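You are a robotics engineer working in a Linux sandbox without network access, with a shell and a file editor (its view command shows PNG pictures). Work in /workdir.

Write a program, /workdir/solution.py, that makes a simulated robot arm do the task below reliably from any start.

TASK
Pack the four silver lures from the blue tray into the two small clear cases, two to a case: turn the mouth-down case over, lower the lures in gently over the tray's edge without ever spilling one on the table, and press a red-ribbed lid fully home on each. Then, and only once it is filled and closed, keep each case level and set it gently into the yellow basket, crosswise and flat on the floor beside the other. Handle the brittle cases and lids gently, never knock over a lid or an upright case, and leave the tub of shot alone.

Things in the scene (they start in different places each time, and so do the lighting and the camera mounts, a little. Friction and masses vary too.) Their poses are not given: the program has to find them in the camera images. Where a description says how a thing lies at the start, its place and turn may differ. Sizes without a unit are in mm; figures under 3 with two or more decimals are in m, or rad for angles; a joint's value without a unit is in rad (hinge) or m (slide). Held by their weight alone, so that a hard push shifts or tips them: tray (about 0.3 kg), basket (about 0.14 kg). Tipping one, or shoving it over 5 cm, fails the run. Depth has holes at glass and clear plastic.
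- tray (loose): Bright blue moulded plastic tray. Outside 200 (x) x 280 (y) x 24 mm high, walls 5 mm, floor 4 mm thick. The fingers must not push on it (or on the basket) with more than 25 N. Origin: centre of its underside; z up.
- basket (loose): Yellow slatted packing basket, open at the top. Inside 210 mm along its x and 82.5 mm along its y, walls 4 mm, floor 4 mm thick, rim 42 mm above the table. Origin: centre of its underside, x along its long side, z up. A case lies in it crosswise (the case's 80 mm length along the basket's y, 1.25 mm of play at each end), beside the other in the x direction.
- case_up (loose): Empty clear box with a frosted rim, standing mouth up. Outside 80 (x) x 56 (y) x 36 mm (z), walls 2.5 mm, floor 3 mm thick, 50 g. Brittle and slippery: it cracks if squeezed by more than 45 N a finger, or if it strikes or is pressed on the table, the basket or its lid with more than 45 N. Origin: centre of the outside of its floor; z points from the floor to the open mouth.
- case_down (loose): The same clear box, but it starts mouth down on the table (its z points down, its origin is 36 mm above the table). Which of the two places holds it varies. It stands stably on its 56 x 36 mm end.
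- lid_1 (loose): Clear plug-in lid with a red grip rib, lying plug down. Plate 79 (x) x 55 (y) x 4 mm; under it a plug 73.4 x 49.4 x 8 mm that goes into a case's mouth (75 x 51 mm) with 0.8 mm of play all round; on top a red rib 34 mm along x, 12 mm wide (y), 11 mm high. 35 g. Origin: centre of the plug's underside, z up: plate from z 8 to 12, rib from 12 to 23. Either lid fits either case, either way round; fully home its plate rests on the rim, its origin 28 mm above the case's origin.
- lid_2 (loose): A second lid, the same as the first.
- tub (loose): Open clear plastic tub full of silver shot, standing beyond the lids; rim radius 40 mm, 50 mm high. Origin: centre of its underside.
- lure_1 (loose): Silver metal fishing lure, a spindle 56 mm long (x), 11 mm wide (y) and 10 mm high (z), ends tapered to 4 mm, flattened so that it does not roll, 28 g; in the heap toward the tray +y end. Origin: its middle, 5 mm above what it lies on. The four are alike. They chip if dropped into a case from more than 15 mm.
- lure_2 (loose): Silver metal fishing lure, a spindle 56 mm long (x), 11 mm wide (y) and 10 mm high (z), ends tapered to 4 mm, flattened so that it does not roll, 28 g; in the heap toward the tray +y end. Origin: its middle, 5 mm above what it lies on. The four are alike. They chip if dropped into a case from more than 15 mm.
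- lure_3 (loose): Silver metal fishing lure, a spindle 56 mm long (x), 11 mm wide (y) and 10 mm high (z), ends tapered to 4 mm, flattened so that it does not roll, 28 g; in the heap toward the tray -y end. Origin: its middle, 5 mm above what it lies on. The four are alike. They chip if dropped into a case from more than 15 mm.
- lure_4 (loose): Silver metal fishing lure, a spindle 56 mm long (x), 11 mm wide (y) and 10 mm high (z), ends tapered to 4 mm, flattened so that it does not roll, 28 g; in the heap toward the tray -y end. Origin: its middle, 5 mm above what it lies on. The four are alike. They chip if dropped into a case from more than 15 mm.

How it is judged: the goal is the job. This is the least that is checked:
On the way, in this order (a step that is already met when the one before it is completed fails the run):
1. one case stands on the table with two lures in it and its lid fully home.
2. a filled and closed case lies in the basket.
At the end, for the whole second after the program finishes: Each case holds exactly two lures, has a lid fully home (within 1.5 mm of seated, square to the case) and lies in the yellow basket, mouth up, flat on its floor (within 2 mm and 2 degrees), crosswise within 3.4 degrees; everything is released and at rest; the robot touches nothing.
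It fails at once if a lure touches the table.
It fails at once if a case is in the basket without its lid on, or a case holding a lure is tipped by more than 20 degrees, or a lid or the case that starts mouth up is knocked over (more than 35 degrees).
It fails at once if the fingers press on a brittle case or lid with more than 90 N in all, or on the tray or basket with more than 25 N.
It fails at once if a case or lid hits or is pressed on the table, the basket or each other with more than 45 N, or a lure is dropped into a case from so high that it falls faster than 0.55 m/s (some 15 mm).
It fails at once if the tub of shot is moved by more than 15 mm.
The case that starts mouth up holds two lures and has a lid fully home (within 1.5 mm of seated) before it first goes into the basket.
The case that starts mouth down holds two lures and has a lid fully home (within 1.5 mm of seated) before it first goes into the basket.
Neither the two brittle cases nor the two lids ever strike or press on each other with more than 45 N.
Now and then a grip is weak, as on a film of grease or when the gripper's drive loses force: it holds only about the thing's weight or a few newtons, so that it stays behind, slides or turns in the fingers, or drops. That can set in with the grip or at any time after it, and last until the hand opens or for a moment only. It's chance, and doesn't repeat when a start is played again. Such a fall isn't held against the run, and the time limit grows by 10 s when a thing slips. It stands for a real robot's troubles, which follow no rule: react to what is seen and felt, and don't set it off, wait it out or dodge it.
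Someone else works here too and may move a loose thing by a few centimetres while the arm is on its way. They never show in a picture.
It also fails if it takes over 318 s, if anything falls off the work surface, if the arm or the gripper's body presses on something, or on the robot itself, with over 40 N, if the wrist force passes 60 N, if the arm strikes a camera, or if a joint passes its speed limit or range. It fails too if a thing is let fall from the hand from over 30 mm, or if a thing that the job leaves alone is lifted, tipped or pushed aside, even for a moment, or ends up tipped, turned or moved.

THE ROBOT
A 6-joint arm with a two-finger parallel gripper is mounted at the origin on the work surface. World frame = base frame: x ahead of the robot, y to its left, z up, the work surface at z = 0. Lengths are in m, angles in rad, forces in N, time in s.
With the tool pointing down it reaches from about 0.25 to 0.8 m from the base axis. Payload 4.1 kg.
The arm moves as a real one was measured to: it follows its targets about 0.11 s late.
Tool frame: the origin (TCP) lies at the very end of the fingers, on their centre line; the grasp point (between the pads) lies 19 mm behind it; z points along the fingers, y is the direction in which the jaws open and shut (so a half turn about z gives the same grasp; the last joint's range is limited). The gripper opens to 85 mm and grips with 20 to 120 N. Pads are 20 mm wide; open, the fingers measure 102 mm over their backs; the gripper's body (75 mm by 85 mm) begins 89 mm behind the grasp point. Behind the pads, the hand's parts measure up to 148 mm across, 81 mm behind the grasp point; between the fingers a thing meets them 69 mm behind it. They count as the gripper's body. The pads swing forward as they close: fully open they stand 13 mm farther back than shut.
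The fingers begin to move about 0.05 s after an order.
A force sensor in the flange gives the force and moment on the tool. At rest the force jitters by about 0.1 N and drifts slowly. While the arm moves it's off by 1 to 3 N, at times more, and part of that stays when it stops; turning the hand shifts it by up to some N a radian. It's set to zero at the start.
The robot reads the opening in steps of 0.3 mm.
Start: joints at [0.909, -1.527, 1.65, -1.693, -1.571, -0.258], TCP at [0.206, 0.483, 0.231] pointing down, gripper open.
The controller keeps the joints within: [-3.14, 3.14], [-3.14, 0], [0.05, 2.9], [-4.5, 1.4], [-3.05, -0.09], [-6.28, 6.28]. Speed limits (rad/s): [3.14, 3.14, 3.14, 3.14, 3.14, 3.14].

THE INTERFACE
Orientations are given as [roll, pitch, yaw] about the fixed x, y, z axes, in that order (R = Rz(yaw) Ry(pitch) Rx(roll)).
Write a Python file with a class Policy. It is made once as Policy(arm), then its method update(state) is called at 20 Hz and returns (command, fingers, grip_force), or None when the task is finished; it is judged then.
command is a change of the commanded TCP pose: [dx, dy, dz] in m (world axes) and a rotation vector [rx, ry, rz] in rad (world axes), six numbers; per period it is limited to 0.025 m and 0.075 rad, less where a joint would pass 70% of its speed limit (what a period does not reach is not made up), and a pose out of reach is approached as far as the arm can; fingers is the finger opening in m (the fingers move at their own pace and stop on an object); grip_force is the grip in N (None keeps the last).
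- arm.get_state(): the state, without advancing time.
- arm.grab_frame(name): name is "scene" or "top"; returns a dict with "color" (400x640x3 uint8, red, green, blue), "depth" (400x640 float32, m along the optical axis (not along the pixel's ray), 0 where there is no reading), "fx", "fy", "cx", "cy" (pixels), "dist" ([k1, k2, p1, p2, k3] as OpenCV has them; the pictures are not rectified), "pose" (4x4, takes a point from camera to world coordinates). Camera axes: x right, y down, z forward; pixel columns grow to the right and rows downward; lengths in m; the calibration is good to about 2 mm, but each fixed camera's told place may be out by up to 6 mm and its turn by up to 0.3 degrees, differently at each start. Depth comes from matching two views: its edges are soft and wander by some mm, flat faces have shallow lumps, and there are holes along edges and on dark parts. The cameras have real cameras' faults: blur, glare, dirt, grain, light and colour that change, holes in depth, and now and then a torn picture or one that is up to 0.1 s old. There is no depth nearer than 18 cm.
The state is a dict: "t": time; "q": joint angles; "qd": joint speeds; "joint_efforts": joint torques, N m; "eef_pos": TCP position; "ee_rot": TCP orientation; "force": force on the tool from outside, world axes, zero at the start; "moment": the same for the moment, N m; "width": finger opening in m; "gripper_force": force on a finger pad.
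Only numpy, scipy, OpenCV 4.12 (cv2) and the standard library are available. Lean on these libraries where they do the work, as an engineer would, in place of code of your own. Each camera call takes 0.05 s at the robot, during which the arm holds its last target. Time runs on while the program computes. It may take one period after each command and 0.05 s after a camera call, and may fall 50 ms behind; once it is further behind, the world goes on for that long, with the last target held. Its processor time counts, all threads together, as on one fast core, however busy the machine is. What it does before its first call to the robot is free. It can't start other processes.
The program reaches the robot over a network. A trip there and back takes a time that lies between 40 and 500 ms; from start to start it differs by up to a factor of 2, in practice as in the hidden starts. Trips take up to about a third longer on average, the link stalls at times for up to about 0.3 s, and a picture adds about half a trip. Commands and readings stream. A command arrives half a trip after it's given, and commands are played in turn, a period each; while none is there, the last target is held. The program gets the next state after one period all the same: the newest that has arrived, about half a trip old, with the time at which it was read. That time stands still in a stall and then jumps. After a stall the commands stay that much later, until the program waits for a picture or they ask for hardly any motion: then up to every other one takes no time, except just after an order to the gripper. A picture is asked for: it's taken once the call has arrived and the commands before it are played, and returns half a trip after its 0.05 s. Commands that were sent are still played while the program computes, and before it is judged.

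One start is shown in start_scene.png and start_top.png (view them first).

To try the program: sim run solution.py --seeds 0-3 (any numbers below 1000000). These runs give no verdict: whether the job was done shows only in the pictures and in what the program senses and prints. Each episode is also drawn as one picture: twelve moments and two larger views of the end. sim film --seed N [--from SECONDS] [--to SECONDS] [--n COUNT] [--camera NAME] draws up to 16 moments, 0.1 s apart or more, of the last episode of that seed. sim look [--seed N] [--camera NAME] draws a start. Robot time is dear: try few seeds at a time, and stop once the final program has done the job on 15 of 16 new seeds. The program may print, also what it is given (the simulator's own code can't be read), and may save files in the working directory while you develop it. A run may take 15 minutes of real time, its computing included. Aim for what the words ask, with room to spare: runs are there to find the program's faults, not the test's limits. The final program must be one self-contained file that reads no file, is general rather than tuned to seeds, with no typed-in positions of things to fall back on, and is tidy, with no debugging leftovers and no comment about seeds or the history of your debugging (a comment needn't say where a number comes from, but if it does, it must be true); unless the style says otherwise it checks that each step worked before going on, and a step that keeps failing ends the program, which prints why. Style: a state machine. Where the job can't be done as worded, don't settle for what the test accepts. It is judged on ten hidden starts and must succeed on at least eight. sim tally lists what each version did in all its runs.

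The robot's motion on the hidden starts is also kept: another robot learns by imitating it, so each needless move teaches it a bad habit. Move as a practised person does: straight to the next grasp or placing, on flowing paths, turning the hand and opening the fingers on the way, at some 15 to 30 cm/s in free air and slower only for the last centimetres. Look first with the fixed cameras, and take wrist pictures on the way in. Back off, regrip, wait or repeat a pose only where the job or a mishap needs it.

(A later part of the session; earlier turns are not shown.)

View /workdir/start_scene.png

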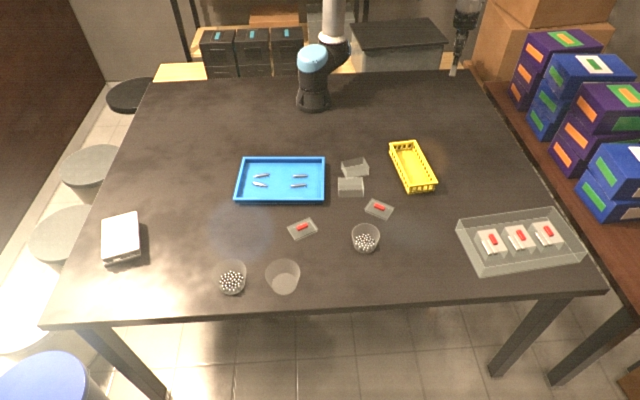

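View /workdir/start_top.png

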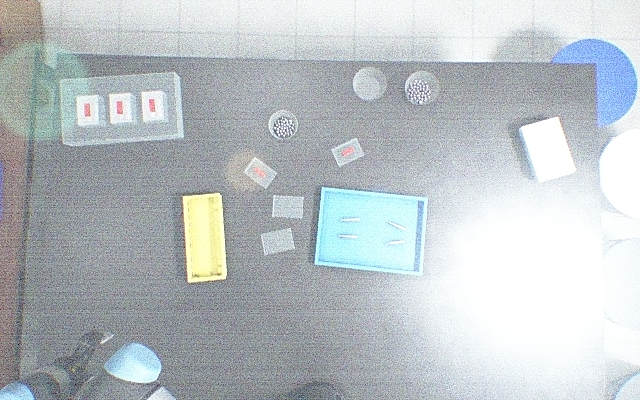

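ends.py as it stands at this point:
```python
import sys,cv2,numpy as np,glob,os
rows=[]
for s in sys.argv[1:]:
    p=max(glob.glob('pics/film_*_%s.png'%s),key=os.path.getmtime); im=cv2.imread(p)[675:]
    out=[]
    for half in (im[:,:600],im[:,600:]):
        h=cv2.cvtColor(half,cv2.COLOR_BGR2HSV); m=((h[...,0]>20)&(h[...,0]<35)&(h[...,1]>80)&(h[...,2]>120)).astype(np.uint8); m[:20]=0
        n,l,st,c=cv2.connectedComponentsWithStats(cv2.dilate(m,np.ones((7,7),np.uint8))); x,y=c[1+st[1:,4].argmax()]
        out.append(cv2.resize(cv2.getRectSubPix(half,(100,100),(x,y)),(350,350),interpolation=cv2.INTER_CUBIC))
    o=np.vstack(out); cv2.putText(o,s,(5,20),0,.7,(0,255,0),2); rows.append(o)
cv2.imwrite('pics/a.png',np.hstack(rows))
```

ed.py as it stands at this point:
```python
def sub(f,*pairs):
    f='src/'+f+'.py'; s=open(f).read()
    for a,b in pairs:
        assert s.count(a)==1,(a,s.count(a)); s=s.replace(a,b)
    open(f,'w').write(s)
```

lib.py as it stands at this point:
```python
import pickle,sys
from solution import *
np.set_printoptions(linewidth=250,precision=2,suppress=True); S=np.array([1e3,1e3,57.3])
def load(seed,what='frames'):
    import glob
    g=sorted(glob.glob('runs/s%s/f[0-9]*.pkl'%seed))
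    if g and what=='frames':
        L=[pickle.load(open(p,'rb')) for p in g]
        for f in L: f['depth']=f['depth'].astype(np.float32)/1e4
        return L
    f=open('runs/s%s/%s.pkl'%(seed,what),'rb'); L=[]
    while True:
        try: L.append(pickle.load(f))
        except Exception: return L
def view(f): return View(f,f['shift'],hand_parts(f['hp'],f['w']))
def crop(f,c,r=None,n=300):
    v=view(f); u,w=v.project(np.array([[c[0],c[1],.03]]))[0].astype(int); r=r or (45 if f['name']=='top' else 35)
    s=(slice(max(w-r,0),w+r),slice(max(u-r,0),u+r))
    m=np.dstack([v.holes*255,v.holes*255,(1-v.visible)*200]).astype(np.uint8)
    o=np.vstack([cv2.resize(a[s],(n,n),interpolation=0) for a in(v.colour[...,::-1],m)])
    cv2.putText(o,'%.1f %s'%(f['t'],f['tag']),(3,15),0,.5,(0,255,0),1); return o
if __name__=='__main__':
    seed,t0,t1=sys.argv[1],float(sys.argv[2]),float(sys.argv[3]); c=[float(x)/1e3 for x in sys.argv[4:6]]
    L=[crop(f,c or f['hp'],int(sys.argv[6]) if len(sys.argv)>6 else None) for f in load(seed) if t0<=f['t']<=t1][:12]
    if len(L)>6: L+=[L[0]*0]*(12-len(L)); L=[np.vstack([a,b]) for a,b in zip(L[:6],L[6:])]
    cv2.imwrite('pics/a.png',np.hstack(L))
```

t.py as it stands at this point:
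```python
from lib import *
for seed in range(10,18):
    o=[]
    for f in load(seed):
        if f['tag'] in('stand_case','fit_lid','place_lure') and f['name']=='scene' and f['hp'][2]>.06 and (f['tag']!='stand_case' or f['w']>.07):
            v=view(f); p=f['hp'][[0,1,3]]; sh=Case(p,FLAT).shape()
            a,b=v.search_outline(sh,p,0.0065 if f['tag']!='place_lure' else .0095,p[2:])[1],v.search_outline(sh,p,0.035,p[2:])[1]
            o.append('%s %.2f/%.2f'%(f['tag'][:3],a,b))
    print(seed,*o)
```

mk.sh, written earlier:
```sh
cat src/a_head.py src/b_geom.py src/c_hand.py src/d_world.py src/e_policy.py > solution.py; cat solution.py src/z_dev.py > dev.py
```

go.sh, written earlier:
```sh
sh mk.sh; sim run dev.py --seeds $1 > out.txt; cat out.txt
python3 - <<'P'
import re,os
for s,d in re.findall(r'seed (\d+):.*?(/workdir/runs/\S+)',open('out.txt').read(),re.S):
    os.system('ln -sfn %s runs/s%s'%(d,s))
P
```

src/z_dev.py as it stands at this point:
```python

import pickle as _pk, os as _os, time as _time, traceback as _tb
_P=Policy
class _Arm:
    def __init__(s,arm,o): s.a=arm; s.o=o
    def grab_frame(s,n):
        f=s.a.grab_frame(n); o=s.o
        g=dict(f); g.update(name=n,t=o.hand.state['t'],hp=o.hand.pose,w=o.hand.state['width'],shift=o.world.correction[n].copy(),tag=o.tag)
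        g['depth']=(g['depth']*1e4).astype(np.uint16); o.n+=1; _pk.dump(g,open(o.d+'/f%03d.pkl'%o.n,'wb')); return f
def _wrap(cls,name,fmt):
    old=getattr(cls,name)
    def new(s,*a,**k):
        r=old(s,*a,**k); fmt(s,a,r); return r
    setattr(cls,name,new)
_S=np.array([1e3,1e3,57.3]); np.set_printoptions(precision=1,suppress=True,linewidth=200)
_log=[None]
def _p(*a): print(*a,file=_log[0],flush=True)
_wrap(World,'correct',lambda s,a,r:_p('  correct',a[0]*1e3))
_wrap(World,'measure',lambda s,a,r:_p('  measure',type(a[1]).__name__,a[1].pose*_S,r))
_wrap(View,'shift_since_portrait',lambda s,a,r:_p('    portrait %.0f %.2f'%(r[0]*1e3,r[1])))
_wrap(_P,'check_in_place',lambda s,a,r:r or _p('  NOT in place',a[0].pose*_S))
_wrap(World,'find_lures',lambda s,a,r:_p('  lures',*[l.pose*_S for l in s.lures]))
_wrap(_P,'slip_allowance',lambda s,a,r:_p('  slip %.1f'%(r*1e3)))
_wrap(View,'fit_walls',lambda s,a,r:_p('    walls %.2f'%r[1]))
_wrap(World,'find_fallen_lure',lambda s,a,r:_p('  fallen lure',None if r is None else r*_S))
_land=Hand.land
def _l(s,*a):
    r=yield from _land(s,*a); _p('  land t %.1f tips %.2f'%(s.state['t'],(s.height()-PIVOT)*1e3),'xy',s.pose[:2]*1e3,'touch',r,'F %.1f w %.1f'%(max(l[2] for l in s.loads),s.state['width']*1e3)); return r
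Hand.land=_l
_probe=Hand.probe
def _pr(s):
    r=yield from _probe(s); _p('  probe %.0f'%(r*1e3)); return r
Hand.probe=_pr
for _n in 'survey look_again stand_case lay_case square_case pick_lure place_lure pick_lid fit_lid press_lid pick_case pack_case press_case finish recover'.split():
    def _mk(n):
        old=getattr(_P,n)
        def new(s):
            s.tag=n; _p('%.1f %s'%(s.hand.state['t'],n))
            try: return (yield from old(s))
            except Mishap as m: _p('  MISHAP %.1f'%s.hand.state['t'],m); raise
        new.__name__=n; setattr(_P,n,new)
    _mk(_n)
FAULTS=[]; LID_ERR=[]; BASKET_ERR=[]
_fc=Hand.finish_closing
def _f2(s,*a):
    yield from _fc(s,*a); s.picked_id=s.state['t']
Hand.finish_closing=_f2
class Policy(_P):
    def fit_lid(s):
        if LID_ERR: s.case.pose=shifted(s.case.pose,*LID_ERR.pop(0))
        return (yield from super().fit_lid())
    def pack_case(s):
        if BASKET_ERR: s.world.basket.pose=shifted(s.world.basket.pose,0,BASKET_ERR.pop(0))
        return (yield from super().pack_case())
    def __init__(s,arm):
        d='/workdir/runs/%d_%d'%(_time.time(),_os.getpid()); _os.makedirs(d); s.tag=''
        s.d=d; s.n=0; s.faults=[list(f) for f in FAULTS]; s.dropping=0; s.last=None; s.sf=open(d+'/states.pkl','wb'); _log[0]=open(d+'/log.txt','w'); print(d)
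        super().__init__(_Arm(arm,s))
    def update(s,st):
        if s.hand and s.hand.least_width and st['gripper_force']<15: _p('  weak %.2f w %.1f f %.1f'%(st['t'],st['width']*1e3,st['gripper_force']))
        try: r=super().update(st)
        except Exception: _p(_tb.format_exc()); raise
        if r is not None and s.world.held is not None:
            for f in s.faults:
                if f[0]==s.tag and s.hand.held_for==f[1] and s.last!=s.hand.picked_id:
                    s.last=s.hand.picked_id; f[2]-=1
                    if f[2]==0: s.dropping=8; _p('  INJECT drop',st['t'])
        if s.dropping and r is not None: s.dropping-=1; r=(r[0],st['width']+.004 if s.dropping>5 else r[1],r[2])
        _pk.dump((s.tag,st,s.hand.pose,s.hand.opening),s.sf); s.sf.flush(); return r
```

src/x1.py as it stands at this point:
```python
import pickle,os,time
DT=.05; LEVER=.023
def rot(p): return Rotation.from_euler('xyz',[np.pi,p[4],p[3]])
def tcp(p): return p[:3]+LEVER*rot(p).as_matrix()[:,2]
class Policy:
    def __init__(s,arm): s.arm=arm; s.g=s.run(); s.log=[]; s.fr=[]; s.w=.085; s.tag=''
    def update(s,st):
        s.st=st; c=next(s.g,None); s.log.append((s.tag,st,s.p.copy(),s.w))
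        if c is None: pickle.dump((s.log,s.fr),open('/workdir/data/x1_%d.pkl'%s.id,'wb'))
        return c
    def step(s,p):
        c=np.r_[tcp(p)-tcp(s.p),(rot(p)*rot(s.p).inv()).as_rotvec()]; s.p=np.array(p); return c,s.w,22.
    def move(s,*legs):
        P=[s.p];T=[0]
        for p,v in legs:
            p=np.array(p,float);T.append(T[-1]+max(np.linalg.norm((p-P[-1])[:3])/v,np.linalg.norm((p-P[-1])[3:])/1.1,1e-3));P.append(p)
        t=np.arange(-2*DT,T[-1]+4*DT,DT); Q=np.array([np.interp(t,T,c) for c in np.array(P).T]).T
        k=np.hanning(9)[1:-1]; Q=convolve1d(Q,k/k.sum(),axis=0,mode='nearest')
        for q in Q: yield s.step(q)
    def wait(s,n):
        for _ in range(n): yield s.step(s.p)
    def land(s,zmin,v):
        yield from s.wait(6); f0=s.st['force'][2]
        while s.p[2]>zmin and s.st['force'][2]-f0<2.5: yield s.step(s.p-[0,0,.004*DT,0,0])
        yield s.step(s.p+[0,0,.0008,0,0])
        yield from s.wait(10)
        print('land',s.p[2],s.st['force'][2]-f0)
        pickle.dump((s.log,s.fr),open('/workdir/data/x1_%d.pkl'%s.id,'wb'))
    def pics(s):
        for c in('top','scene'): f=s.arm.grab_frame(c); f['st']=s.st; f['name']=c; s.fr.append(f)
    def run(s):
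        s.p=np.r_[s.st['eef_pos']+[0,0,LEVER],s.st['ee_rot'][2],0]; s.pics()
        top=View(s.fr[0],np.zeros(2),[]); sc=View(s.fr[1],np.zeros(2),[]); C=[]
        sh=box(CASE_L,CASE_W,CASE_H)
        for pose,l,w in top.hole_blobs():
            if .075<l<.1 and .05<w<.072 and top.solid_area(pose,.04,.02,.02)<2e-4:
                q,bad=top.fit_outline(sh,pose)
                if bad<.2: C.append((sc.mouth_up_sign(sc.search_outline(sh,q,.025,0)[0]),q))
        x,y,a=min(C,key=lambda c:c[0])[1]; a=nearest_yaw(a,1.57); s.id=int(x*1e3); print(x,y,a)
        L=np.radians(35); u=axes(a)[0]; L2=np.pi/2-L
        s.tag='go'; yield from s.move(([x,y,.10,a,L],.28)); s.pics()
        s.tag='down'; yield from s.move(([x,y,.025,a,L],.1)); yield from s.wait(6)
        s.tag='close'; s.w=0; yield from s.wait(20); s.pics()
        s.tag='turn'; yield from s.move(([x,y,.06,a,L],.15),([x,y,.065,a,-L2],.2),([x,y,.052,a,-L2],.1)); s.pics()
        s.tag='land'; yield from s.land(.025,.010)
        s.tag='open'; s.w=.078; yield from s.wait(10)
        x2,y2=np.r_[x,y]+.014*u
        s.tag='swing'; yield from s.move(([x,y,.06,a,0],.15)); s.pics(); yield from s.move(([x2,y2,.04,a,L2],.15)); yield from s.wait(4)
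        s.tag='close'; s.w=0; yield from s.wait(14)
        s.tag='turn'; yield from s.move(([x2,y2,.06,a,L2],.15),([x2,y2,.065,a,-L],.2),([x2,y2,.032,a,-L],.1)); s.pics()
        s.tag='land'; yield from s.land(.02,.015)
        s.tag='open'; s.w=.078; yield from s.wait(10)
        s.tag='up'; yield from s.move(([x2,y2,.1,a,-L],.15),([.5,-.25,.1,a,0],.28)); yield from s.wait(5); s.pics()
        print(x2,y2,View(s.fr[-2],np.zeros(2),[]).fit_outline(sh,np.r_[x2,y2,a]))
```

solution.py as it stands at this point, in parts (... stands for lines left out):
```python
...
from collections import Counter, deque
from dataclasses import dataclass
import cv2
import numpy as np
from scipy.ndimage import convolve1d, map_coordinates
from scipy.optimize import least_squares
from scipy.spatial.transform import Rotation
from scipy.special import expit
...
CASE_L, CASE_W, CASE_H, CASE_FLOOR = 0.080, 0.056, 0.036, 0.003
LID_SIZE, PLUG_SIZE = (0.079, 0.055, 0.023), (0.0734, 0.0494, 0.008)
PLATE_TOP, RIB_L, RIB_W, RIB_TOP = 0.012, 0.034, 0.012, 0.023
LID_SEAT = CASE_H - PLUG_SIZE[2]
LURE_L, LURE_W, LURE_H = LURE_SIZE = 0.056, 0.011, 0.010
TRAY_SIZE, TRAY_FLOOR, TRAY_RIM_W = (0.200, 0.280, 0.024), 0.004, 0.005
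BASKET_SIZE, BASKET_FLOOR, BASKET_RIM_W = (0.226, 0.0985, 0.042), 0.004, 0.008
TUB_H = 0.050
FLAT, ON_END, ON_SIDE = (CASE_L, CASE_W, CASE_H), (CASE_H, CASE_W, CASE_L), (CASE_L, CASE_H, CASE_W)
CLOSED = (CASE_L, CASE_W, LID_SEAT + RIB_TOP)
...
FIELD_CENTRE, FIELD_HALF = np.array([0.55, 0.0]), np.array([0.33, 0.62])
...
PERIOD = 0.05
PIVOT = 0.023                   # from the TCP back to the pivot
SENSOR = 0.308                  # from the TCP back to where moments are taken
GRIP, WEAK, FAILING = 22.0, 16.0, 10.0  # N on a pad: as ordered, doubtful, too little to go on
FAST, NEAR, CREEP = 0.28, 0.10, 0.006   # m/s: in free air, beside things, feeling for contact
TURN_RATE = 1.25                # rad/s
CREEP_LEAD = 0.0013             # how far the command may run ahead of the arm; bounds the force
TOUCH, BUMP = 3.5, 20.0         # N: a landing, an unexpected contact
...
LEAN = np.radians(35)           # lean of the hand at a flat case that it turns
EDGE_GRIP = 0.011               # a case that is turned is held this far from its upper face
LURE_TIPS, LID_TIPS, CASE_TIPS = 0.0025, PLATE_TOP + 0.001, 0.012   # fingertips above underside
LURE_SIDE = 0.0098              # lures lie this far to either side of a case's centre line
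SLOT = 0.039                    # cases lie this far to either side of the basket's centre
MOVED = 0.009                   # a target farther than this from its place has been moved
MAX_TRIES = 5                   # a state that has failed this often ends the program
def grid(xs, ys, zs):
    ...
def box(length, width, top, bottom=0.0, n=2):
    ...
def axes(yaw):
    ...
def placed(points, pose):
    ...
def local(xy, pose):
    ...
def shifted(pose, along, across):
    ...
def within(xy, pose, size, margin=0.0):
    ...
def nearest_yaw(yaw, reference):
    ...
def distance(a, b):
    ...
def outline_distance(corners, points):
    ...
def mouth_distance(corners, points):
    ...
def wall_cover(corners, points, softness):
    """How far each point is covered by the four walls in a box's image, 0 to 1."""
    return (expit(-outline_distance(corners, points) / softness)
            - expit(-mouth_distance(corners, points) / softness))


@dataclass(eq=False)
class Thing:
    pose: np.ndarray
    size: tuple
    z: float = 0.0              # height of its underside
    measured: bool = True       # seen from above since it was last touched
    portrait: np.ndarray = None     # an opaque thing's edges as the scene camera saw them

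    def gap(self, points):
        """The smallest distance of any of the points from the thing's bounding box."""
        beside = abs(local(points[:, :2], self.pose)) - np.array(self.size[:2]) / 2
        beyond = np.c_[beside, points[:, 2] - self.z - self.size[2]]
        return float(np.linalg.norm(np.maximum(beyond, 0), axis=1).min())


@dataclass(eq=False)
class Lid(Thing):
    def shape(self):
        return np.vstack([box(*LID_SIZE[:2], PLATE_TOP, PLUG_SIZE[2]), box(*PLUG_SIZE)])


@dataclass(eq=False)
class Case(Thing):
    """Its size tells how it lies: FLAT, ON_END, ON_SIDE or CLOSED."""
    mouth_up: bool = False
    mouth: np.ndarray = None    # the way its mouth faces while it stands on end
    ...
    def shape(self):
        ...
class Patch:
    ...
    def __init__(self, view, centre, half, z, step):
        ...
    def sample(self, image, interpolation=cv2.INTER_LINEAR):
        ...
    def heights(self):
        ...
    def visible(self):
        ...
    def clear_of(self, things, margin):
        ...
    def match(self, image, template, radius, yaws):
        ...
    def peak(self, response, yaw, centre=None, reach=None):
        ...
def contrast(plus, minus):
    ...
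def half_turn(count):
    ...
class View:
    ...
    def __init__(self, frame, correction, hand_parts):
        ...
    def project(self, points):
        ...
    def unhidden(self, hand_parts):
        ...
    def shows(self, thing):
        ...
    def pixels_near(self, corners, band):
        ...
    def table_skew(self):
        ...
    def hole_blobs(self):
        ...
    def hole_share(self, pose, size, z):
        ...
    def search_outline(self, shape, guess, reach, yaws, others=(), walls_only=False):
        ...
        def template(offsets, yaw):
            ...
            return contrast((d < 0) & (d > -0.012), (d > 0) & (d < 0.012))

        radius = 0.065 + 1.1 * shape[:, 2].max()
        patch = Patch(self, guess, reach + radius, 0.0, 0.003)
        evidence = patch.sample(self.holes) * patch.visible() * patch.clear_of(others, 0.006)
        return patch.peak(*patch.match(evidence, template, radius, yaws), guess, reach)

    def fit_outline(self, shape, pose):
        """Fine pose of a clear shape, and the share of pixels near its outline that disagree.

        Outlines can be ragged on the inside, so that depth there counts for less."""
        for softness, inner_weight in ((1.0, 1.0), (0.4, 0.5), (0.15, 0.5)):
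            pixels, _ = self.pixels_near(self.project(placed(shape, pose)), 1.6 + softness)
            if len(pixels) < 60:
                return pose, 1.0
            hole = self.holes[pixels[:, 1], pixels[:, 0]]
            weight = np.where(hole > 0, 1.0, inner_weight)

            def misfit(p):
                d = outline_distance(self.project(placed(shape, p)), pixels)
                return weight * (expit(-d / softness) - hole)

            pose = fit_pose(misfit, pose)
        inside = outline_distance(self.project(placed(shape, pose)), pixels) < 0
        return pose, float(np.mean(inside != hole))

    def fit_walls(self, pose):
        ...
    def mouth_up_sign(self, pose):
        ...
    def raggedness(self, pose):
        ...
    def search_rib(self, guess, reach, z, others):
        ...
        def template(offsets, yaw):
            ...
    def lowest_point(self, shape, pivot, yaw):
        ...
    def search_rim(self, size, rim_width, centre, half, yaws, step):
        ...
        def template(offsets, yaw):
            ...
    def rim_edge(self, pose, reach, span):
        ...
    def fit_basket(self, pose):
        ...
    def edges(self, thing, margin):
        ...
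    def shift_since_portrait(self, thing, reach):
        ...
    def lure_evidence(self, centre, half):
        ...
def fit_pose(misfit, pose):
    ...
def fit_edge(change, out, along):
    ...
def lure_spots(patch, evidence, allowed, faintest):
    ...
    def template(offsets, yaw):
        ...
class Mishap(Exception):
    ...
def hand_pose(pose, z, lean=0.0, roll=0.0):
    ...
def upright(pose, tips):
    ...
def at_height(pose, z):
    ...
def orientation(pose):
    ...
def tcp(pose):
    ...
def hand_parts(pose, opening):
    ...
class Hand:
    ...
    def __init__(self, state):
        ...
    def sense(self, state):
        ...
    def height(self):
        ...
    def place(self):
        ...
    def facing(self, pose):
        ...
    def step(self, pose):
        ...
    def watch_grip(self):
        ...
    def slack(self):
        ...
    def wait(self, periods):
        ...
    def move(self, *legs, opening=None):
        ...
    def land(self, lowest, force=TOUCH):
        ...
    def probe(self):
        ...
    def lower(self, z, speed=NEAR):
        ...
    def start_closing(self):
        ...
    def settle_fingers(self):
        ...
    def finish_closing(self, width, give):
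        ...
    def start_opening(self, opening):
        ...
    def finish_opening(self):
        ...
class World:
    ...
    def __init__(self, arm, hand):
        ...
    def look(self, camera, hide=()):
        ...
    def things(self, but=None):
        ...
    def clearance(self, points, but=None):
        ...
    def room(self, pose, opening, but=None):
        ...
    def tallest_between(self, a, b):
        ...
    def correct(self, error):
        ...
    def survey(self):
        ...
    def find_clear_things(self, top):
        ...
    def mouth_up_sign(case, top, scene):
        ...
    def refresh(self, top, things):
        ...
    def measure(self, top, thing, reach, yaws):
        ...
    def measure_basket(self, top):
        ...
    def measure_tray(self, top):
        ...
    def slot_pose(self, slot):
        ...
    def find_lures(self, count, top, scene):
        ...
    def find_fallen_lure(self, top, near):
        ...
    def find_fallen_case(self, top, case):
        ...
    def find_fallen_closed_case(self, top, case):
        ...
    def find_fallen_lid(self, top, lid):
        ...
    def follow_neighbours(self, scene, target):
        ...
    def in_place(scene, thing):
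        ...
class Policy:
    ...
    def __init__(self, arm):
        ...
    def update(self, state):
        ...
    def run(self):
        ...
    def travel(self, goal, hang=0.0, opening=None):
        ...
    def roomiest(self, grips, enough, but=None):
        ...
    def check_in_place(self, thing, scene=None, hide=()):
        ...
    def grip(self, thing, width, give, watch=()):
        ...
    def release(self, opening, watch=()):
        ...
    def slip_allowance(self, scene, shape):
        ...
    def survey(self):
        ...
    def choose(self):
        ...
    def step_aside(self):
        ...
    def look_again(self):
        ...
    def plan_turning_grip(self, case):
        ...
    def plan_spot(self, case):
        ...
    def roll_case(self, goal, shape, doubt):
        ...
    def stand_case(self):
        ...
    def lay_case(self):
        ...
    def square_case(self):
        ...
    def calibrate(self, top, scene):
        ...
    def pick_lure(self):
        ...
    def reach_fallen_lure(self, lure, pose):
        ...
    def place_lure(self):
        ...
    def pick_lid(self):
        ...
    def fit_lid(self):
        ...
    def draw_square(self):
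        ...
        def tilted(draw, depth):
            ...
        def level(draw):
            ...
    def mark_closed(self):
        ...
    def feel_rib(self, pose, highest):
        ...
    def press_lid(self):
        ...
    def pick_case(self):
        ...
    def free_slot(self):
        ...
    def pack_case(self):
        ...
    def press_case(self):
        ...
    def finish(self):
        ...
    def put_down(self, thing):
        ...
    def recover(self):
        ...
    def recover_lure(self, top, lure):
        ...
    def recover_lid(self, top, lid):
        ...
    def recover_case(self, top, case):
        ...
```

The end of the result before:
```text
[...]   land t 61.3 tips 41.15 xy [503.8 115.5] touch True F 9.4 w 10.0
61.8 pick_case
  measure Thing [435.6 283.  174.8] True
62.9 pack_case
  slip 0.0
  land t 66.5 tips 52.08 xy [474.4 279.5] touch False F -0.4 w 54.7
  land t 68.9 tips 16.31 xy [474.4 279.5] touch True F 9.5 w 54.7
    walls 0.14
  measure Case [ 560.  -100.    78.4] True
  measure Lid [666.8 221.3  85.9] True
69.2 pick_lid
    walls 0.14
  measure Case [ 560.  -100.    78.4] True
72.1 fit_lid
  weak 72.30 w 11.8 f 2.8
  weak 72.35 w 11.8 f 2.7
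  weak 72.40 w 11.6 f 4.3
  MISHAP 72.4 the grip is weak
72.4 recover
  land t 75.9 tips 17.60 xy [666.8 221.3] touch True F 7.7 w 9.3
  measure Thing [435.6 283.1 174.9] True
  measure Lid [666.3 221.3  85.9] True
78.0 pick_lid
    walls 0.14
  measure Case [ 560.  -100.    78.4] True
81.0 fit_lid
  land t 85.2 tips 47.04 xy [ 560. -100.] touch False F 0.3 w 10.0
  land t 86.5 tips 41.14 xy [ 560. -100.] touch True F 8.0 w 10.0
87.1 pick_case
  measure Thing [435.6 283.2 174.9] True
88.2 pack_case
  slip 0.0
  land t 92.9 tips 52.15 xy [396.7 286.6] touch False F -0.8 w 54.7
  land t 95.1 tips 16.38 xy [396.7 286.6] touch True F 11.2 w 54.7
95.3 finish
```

```bash
cd /workdir; md5sum solution.py; sim run solution.py --seeds 22-25 | grep -v -e drawn -e printed; python3 ends.py 22 23 24 25
```

View /workdir/pics/a.png

```text
0bef057d62e25a7688976fa6b96a5433  solution.py
seed 22: ran (89.31 s, 0.15 s of it while the program computed)
  peaks (forces smoothed over 0.04 s; joint_speed as a share of its limit): {'wrist_N': 15.73, 'joint_speed': 0.4}
    Done: both cases are filled, closed and in the basket.
seed 23: ran (92.62 s, 0.27 s of it while the program computed)
  peaks (forces smoothed over 0.04 s; joint_speed as a share of its limit): {'wrist_N': 14.99, 'joint_speed': 0.47}; upsets: ['case_up was moved 27 mm at 2.1 s']
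    21.0 s, place_lure: the grip is weak
    38.6 s, place_lure: the grip is weak
    Done: both cases are filled, closed and in the basket.
seed 24: ran (84.24 s, 0.15 s of it while the program computed)
  peaks (forces smoothed over 0.04 s; joint_speed as a share of its limit): {'wrist_N': 17.54, 'joint_speed': 0.41}; upsets: ['case_up was moved 35 mm at 1.3 s']
    Done: both cases are filled, closed and in the basket.
seed 25: ran (96.6 s, 0.1 s of it while the program computed)
  peaks (forces smoothed over 0.04 s; joint_speed as a share of its limit): {'wrist_N': 22.58, 'joint_speed': 0.41}
    Done: both cases are filled, closed and in the basket.
4 run
```

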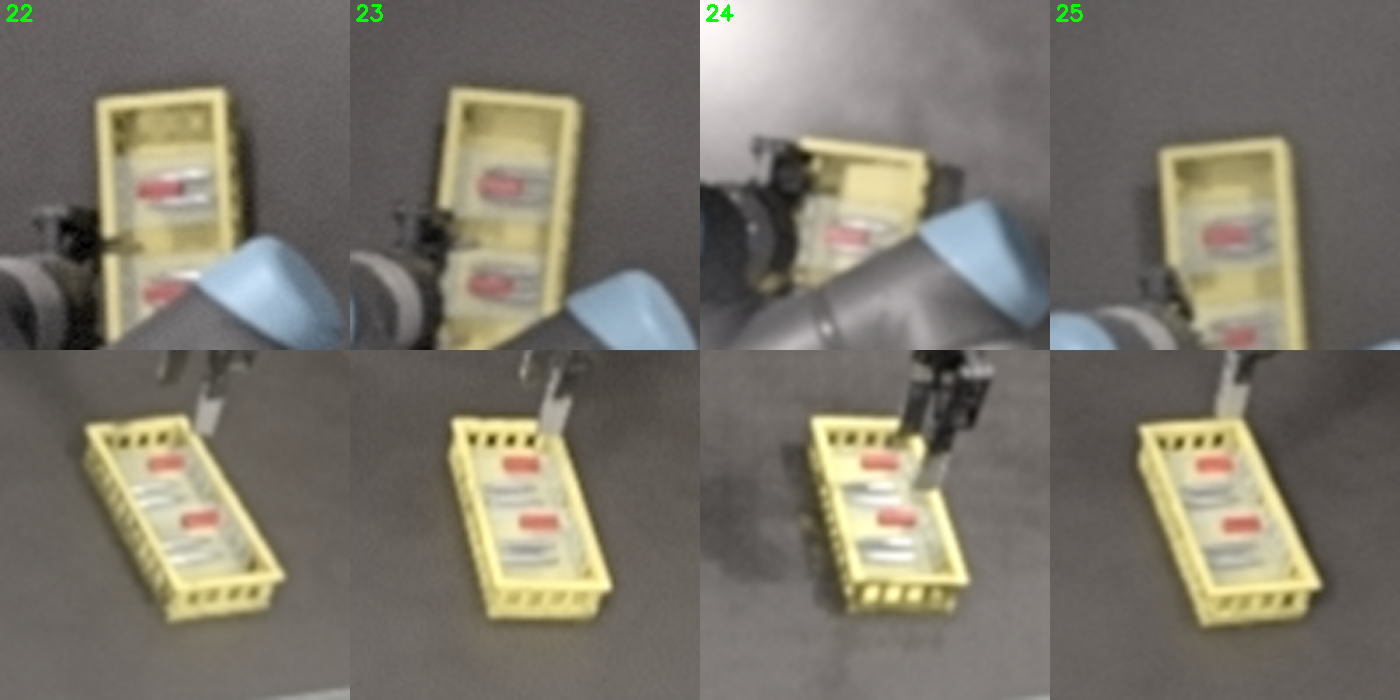

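```bash
cd /workdir; sim run solution.py --seeds 26-29 | grep -v -e drawn -e printed; python3 ends.py 26 27 28 29
```

View /workdir/pics/a.png

```text
seed 26: ran (90.24 s, 0.17 s of it while the program computed)
  peaks (forces smoothed over 0.04 s; joint_speed as a share of its limit): {'wrist_N': 12.21, 'joint_speed': 0.41}
    Done: both cases are filled, closed and in the basket.
seed 27: ran (110.8 s, 0.22 s of it while the program computed)
  peaks (forces smoothed over 0.04 s; joint_speed as a share of its limit): {'wrist_N': 14.13, 'joint_speed': 0.47}; upsets: ['case_up was moved 32 mm at 1.8 s']
    47.4 s, place_lure: the grip is weak
    Done: both cases are filled, closed and in the basket.
seed 28: ran (90.47 s, 0.26 s of it while the program computed)
  peaks (forces smoothed over 0.04 s; joint_speed as a share of its limit): {'wrist_N': 18.37, 'joint_speed': 0.4}
    40.3 s, place_lure: the grip is weak
    50.4 s, fit_lid: the grip is weak
    Done: both cases are filled, closed and in the basket.
seed 29: ran (112.62 s, 0.68 s of it while the program computed)
  peaks (forces smoothed over 0.04 s; joint_speed as a share of its limit): {'wrist_N': 19.54, 'joint_speed': 0.49}
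    12.5 s, lay_case: the grip is weak
    25.7 s, place_lure: the grip is weak
    43.9 s: the target seems to have been moved
    45.3 s, look_again: the target was not found
    58.1 s: the target seems to have been moved
    59.5 s, look_again: the target was not found
    75.0 s: the target seems to have been moved
    76.4 s, look_again: the target was not found
    92.1 s: the target seems to have been moved
    93.6 s, look_again: the target was not found
    109.7 s: the target seems to have been moved
    111.1 s, look_again: the target was not found
    Giving up: look_again keeps failing.
4 run
```

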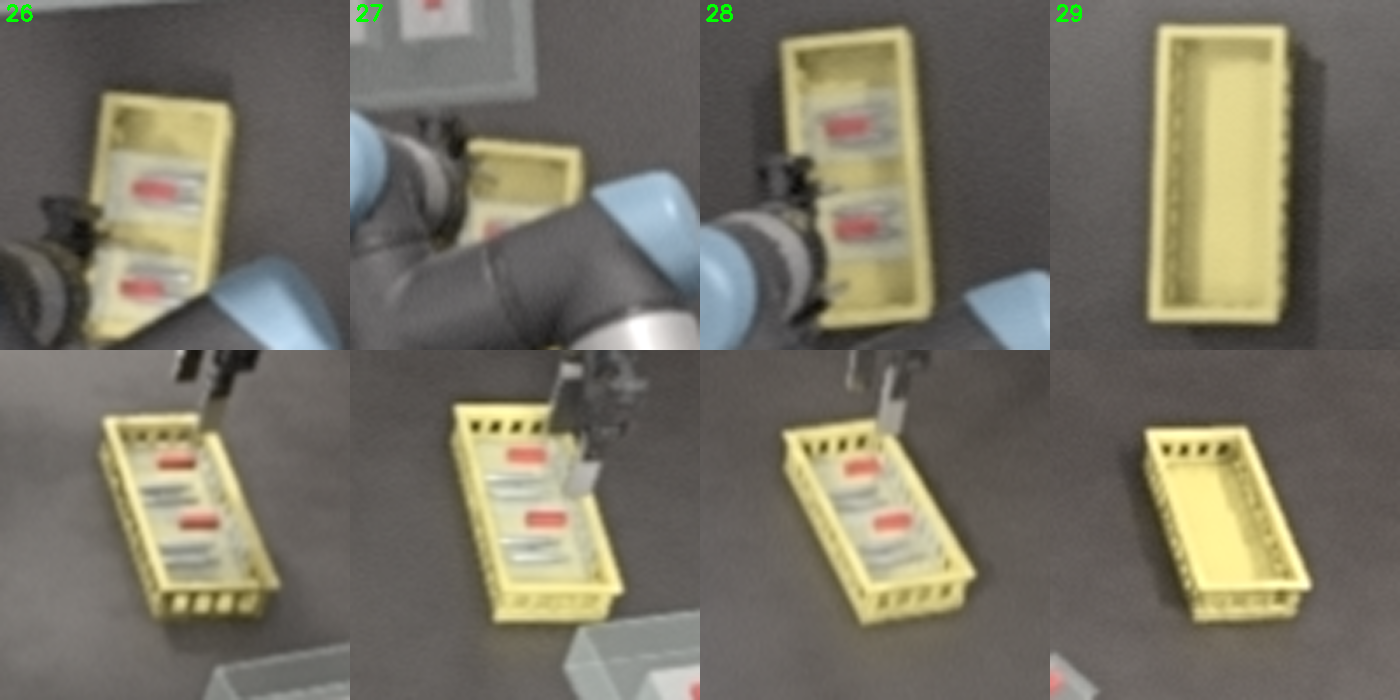

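```bash
cd /workdir; cp $(ls -t pics/film_*_29.png | head -1) pics/b.png; sim film --seed 29 --from 8 --to 23 --n 16 --camera top
```

View /workdir/pics/b.png

```text
picture: /workdir/pics/part_1_29.png
```

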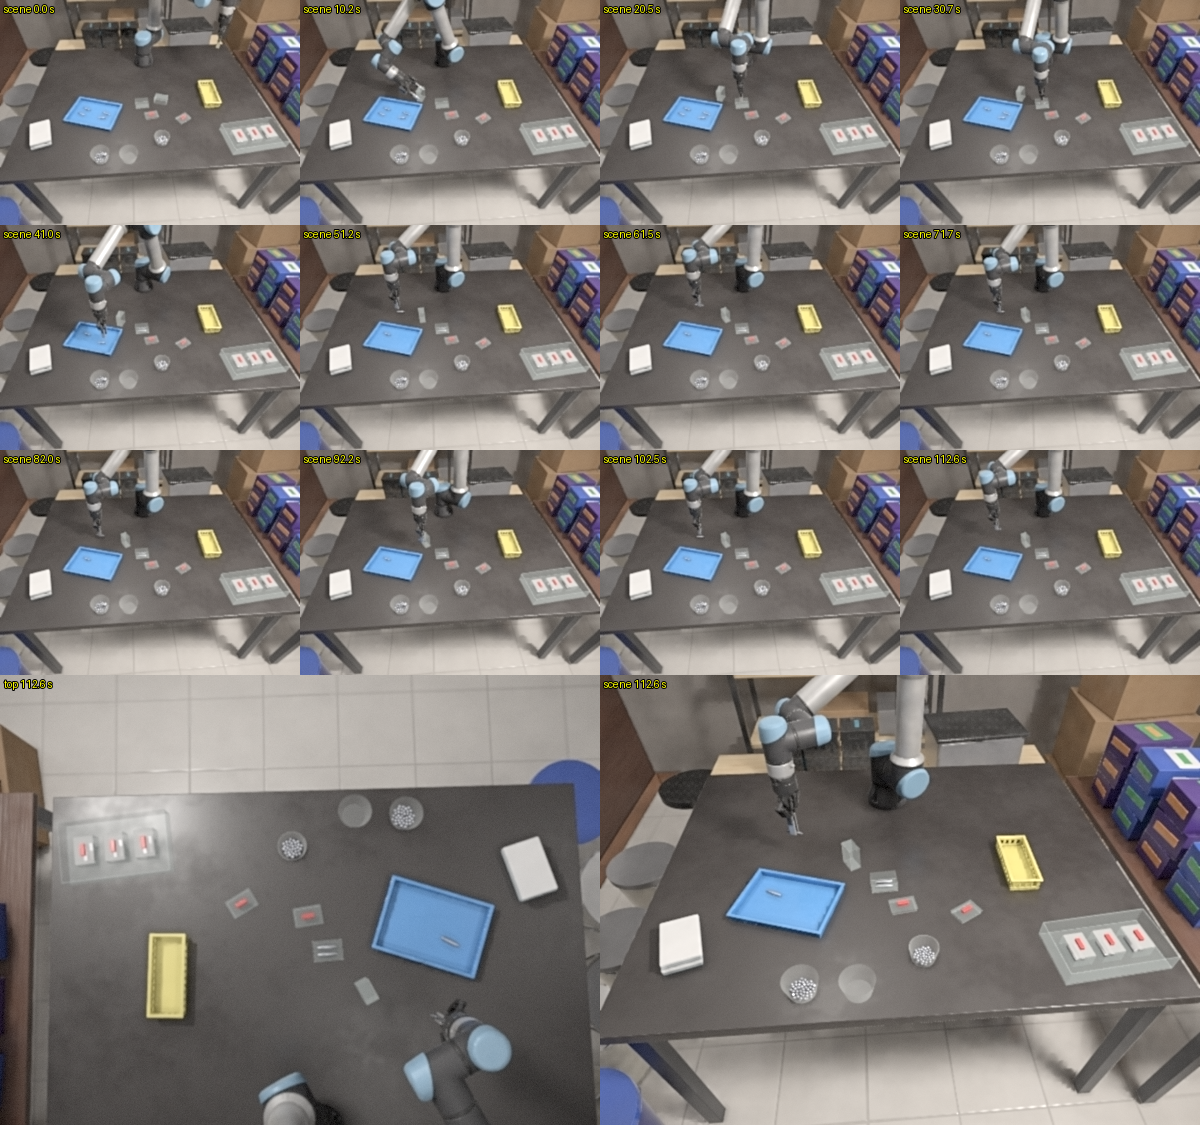

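```bash
cd /workdir; python3 - <<'E'
from ed import sub
sub('z_dev',("FAULTS=[];","WEAKS=[]; STOP=1e9; FAULTS=[];"),
("""    def update(s,st):
""","""    def update(s,st):
        if st['t']>STOP: return None
        if s.hand and s.hand.least_width and s.tag in WEAKS:
            st=dict(st); st['gripper_force']=3.0; s.faking=s.tag
        elif getattr(s,'faking',None) and s.tag=='recover': WEAKS.remove(s.faking); s.faking=None
"""),
("_land=Hand.land","_wrap(World,'find_fallen_case',lambda s,a,r:_p('  fallen case',a[1].pose*_S,a[1].size,r))\n_land=Hand.land"))
E
sh go.sh 29 "WEAKS=['stand_case','lay_case']; STOP=34" | grep -v -e drawn -e printed; cat runs/s29/log.txt | grep -v weak | cut -c1-130
```

```text
seed 29: ran (35.42 s, 0.57 s of it while the program computed)
  peaks (forces smoothed over 0.04 s; joint_speed as a share of its limit): {'wrist_N': 18.66, 'joint_speed': 0.48}
    /workdir/runs/1799223762_27571
    4.2 s, stand_case: the grip is weak
    19.1 s, lay_case: the grip is weak
1 run
0.0 survey
  lures [ 546. -402.   60.] [ 506. -374.   60.] [ 586. -276.   80.] [ 552. -256.   60.]
  correct [ 2.7 -0.9]
0.4 stand_case
  measure Case [489.6 -38.   93.7] True
  measure Lid [627.9 199.  120.6] True
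  measure Lid [588.2  14.1  98.7] True
  measure Thing [ 552.7 -327.9  162. ] True
4.2 recover
  land t 5.9 tips 2.23 xy [465.3  84.6] touch True F 1.1 w 55.0
  measure Case [489.6 -38.   93.7] True
  measure Lid [627.9 199.  120.6] True
  measure Lid [588.2  14.1  98.7] True
  measure Thing [433.9 402.7  -1.7] True
  fallen case [467.1  83.5  70.3] (0.08, 0.056, 0.036) True
7.7 stand_case
  measure Case [489.6 -38.   93.7] True
  measure Lid [627.9 199.  120.6] True
  measure Lid [588.2  14.1  98.7] True
  measure Thing [ 552.7 -327.9  162. ] True
  slip 0.0
  land t 16.3 tips 16.92 xy [ 415.  -173.1] touch True F 26.3 w 55.0
  correct [0.  0.1]
16.6 lay_case
19.1 recover
  land t 20.6 tips 17.18 xy [ 420. -160.] touch False F 0.5 w 55.0
  measure Case [489.6 -37.9  93.7] True
  measure Lid [628.  199.1 120.8] True
  measure Lid [588.2  14.2  98.7] True
  measure Thing [ 552.7 -327.8  162. ] True
  measure Thing [434.  402.7  -1.7] True
    walls 0.44
  measure Case [ 423.8 -149.    72.1] True
  fallen case [ 423.8 -149.    72.1] (0.08, 0.056, 0.036) True
22.5 square_case
26.1 pick_lure
    portrait 0 0.98
  measure Case [492.3 -38.   93.9] True
  correct [-2.7 -0.2]
  measure Case [489.6 -38.   93.9] True
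29.4 place_lure
  land t 33.6 tips 6.69 xy [499.4 -37.3] touch False F 0.3 w 8.7
33.8 pick_lure
```

```bash
cd /workdir; python3 lib.py 29 19 34 420 -160
```

View /workdir/pics/a.png

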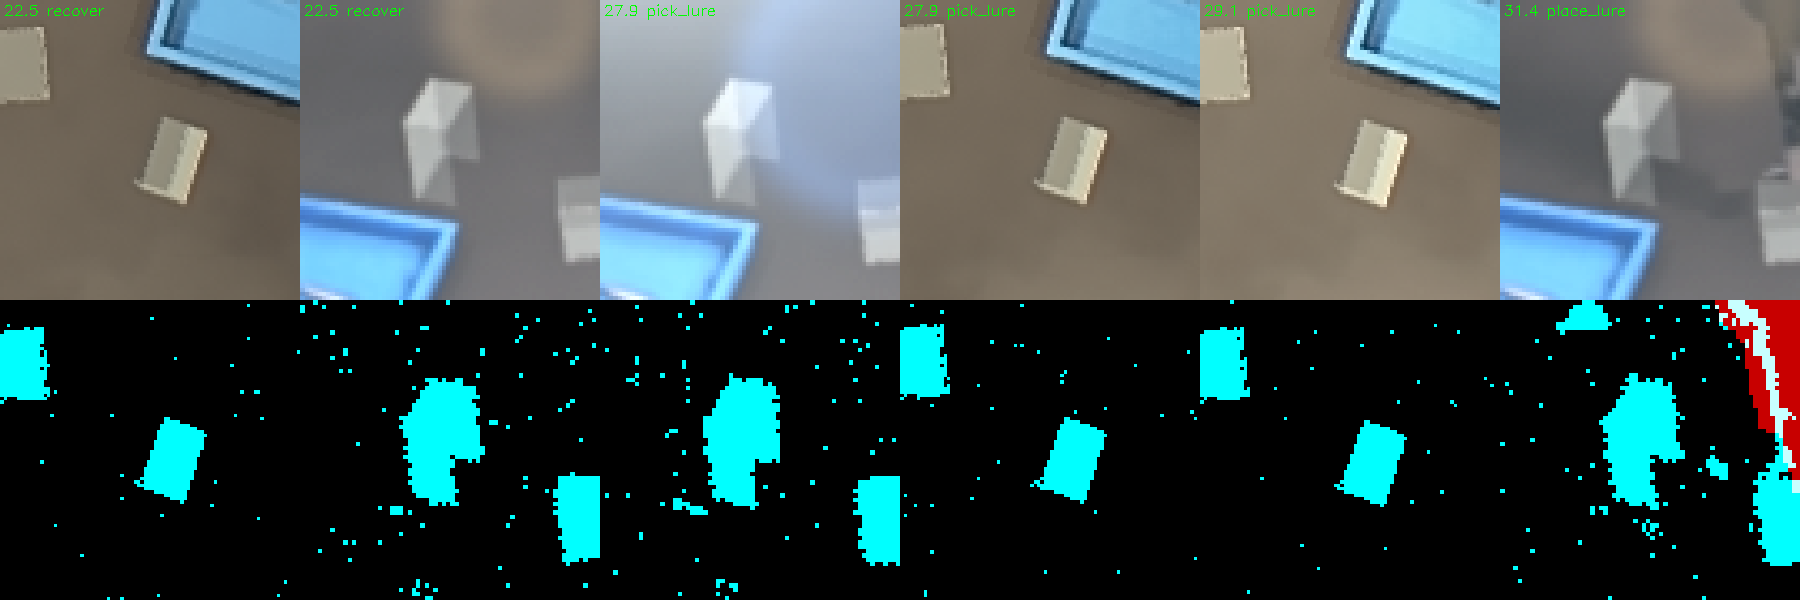

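```bash
cd /workdir; cat runs/*_*/log.txt | grep walls | awk '{printf "%.1f\n",$2}' | sort | uniq -c
python3 - <<'E'
from ed import sub
sub('b_geom',("""    def fit_outline(self, shape, pose):
        \"\"\"Fine pose of a clear shape, and the share of pixels near its outline that disagree.

        Outlines can be ragged on the inside, so that depth there counts for less.\"\"\"
        for softness, inner_weight in ((1.0, 1.0), (0.4, 0.5), (0.15, 0.5)):
            pixels, _ = self.pixels_near(self.project(placed(shape, pose)), 1.6 + softness)
""","""    def fit_outline(self, shape, pose, skip_base=False):
        \"\"\"Fine pose of a clear shape, and the share of pixels near its outline that disagree.

        Outlines can be ragged on the inside, so that depth there counts for less.  The base of a
        box can be skipped: a wall that lies on the table may leave no hole.\"\"\"
        for softness, inner_weight in ((1.0, 1.0), (0.4, 0.5), (0.15, 0.5)):
            corners = self.project(placed(shape, pose))
            pixels, _ = self.pixels_near(corners, 1.6 + softness)
            if skip_base:
                pixels = pixels[outline_distance(corners[::2], pixels) > 0]
"""),("mouth: np.ndarray = None    #","mouth: tuple = (1.0, 0.0)   #"))
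E
sh mk.sh
cat > t.py <<'E'
from lib import *
def test(top,scene,p,name):
    o=[]
    for size in (ON_SIDE,ON_END,FLAT):
        t=Case(p,size); q,st=top.search_outline(t.shape(),p,0.03,half_turn(18)); q,m=top.fit_outline(t.shape(),q,size!=FLAT)
        h,b=(scene.search_outline(t.shape(),q,r,q[2:])[1] for r in (.0065,.035))
        o.append('%s m %.2f sc %.2f/%.2f'%((q-p)*S,m,h,b))
    print(name,*o,sep=' | ')
F=load(29); T=[f for f in F if f['name']=='top' and f['t']>22]; C=[f for f in F if f['name']=='scene' and f['t']>22]
for a,b in zip(T,C): test(view(a),view(b),np.array([.42,-.16,1.22]),'end')
for seed in range(10,18):
    F=load(seed); top,sc=view(F[0]),view(F[1])
    for b in top.hole_blobs():
        if np.allclose(b.size[:2],FLAT[:2],atol=.02) and top.hole_share(b.pose,(RIB_L,RIB_W),RIB_TOP)>.6: test(top,sc,b.pose,'flat')
    P=[f for f in F if f['tag']=='pick_lure']; L=[f for f in F if f['tag']=='lay_case']
    test(view(P[1]),view(P[0]),L[-1]['hp'][[0,1,3]],'turned')
E
python3 t.py
```

```text
     81 0.1
     29 0.2
      6 0.3
      1 0.4
end | [ -9.12 -10.45  87.4 ] m 0.20 sc 0.53/0.57 | [-1.74 -8.84 -0.29] m 0.05 sc 0.71/0.71 | [ 0.94  2.14 -0.17] m 0.36 sc 0.20/0.26
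end | [ -7.81 -11.11  87.7 ] m 0.19 sc 0.53/0.59 | [-1.94 -8.86  0.69] m 0.07 sc 0.71/0.71 | [-0.39  2.86  3.72] m 0.33 sc 0.21/0.25
end | [-12.05 -10.52  88.13] m 0.19 sc 0.49/0.53 | [-4.28 -9.06 -0.1 ] m 0.05 sc 0.69/0.69 | [-1.71  1.96 -0.21] m 0.36 sc 0.24/0.27
flat | [ 25.67  -3.97 -46.91] m 0.35 sc 0.54/0.54 | [22.07 -8.86 36.1 ] m 0.47 sc 0.50/0.50 | [23.57  0.2  -2.15] m 0.34 sc 0.38/0.55
flat | [ 7.35  0.7  -0.11] m 0.23 sc 0.70/0.70 | [-6.82 15.69 -1.13] m 0.21 sc 0.22/0.33 | [ 0.11 -0.72  0.43] m 0.01 sc 0.79/0.80
flat | [-5.9   4.3   1.17] m 0.34 sc 0.28/0.70 | [ 0.5  -2.59 -3.28] m 0.25 sc 0.27/0.32 | [ 0.38  0.43 -0.07] m 0.06 sc 0.75/0.78
turned | [12.09 -0.64 -2.1 ] m 0.22 sc 0.11/0.11 | [25.    4.36 66.67] m 0.30 sc 0.05/0.07 | [ 3.57 -1.13 -1.89] m 0.19 sc 0.10/0.10
flat | [28.81 -1.47 -7.72] m 0.45 sc 0.40/0.50 | [19.89  5.87 38.27] m 0.50 sc 0.35/0.50 | [21.98  0.79  6.71] m 0.36 sc 0.36/0.52
flat | [-0.69  0.47 13.41] m 0.39 sc 0.48/0.72 | [-0.68 -3.16 -0.99] m 0.26 sc 0.13/0.36 | [ 0.2  -0.03  0.7 ] m 0.13 sc 0.80/0.80
flat | [ 2.05  1.74 14.  ] m 0.36 sc 0.35/0.39 | [-10.75   7.11  -2.07] m 0.25 sc 0.28/0.37 | [-0.49 -0.05 -0.28] m 0.02 sc 0.79/0.79
turned | [ 6.25 -8.58  1.25] m 0.21 sc 0.01/0.08 | [ 22.87 -13.28 -74.14] m 0.36 sc 0.02/0.05 | [-2.45 -6.51  0.63] m 0.14 sc 0.08/0.08
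flat | [24.46  2.4   0.14] m 0.40 sc 0.43/0.52 | [21.61  6.21 35.84] m 0.49 sc 0.36/0.51 | [21.06  0.29 15.96] m 0.34 sc 0.43/0.54
flat | [ 4.48  3.57 12.75] m 0.36 sc 0.39/0.45 | [-3.25  5.99 -2.43] m 0.23 sc 0.19/0.33 | [-0.29 -0.19 -1.73] m 0.06 sc 0.68/0.78
flat | [-5.32 -1.57 -6.59] m 0.32 sc 0.31/0.68 | [ 3.21 -3.58 -1.01] m 0.40 sc 0.13/0.33 | [-0.21  0.59  1.83] m 0.01 sc 0.70/0.77
turned | [9.79 1.96 3.25] m 0.17 sc 0.08/0.08 | [ 24.42  -5.71 -71.57] m 0.35 sc 0.06/0.06 | [1.51 2.9  1.76] m 0.15 sc 0.07/0.07
flat | [32.19  1.16  1.6 ] m 0.40 sc 0.23/0.44 | [29.36  5.71 40.37] m 0.47 sc 0.25/0.50 | [26.28 -0.84 15.81] m 0.34 sc 0.18/0.47
flat | [6.69 3.04 0.45] m 0.23 sc 0.65/0.75 | [-0.49  5.43 29.71] m 0.40 sc 0.26/0.34 | [-0.09  0.25  0.25] m 0.07 sc 0.71/0.81
flat | [-5.68 -1.88 -6.22] m 0.34 sc 0.58/0.70 | [ 2.12 13.98  0.56] m 0.17 sc 0.29/0.35 | [ 0.01 -0.1  -0.32] m 0.01 sc 0.69/0.78
turned | [18.26 -0.57 -1.94] m 0.18 sc 0.08/0.13 | [35.3   4.17 70.01] m 0.37 sc 0.01/0.07 | [ 6.98 -2.   -1.51] m 0.13 sc 0.14/0.14
flat | [28.37 -2.13 -3.96] m 0.42 sc 0.40/0.52 | [22.77  5.48 33.2 ] m 0.48 sc 0.35/0.52 | [20.22 -0.24 17.66] m 0.35 sc 0.36/0.56
flat | [6.59 0.58 7.96] m 0.30 sc 0.58/0.58 | [-0.72 -0.56  0.85] m 0.22 sc 0.23/0.36 | [-0.19 -0.45 -0.06] m 0.02 sc 0.80/0.80
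flat | [-7.99 -1.22  1.2 ] m 0.24 sc 0.41/0.76 | [ 1.34 -9.53 12.64] m 0.47 sc 0.20/0.31 | [-0.52 -0.92 -1.49] m 0.06 sc 0.75/0.75
turned | [  4.54  20.1  -94.06] m 0.18 sc 0.20/0.30 | [-3.42 11.7  -0.43] m 0.14 sc 0.24/0.28 | [ 0.09 -0.19 -0.59] m 0.20 sc 0.77/0.77
flat | [26.56  1.1  -4.43] m 0.45 sc 0.43/0.51 | [22.75  6.16 41.37] m 0.53 sc 0.35/0.50 | [21.14  0.62 17.81] m 0.35 sc 0.36/0.54
flat | [ 6.36 -0.54  0.58] m 0.21 sc 0.67/0.70 | [-5.14 13.4  -5.5 ] m 0.33 sc 0.16/0.26 | [-0.41 -0.36 -0.69] m 0.02 sc 0.80/0.80
flat | [ -3.42  -1.17 -14.2 ] m 0.33 sc 0.38/0.60 | [-0.29  1.05 -2.6 ] m 0.31 sc 0.19/0.33 | [-0.   -0.3  -0.05] m 0.05 sc 0.81/0.81
turned | [8.97 0.84 0.1 ] m 0.10 sc 0.64/0.65 | [-8.28 13.52  0.24] m 0.09 sc 0.19/0.23 | [ 1.02 -0.39 -0.24] m 0.14 sc 0.82/0.82
flat | [ 22.39  -3.71 -44.48] m 0.40 sc 0.51/0.55 | [22.6   4.37 37.19] m 0.48 sc 0.48/0.53 | [20.17 -0.61 12.62] m 0.34 sc 0.36/0.54
flat | [ 4.01 -0.31  9.47] m 0.35 sc 0.30/0.72 | [-2.92 15.16  0.24] m 0.27 sc 0.10/0.36 | [-0.53  0.17  1.47] m 0.02 sc 0.41/0.80
flat | [ 6.39 -0.74 -3.87] m 0.33 sc 0.20/0.74 | [-2.09 -3.04  1.21] m 0.26 sc 0.14/0.27 | [-0.33  0.24 -0.99] m 0.07 sc 0.32/0.80
turned | [ -2.83  21.52 -96.13] m 0.22 sc 0.31/0.32 | [-4.55 19.77 -4.3 ] m 0.16 sc 0.26/0.26 | [  -7.09   14.67 -102.12] m 0.46 sc 0.33/0.39
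flat | [21.73  1.57  7.04] m 0.45 sc 0.45/0.50 | [20.61  4.66 33.43] m 0.47 sc 0.42/0.52 | [19.68  0.04  0.35] m 0.31 sc 0.45/0.53
flat | [-4.69  0.78  7.56] m 0.32 sc 0.32/0.76 | [-2.02 -6.59 -7.36] m 0.33 sc 0.05/0.36 | [-0.48  0.34  0.86] m 0.08 sc 0.46/0.76
flat | [-6.56  0.2  -1.36] m 0.25 sc 0.34/0.78 | [ 0.72 -6.07 15.65] m 0.36 sc 0.09/0.36 | [-0.41  0.29 -0.47] m 0.03 sc 0.52/0.79
turned | [-11.64   1.74   1.17] m 0.15 sc 0.33/0.72 | [ -3.67 -19.11   0.09] m 0.13 sc 0.27/0.27 | [-3.28 -0.99 -0.1 ] m 0.22 sc 0.72/0.72
```

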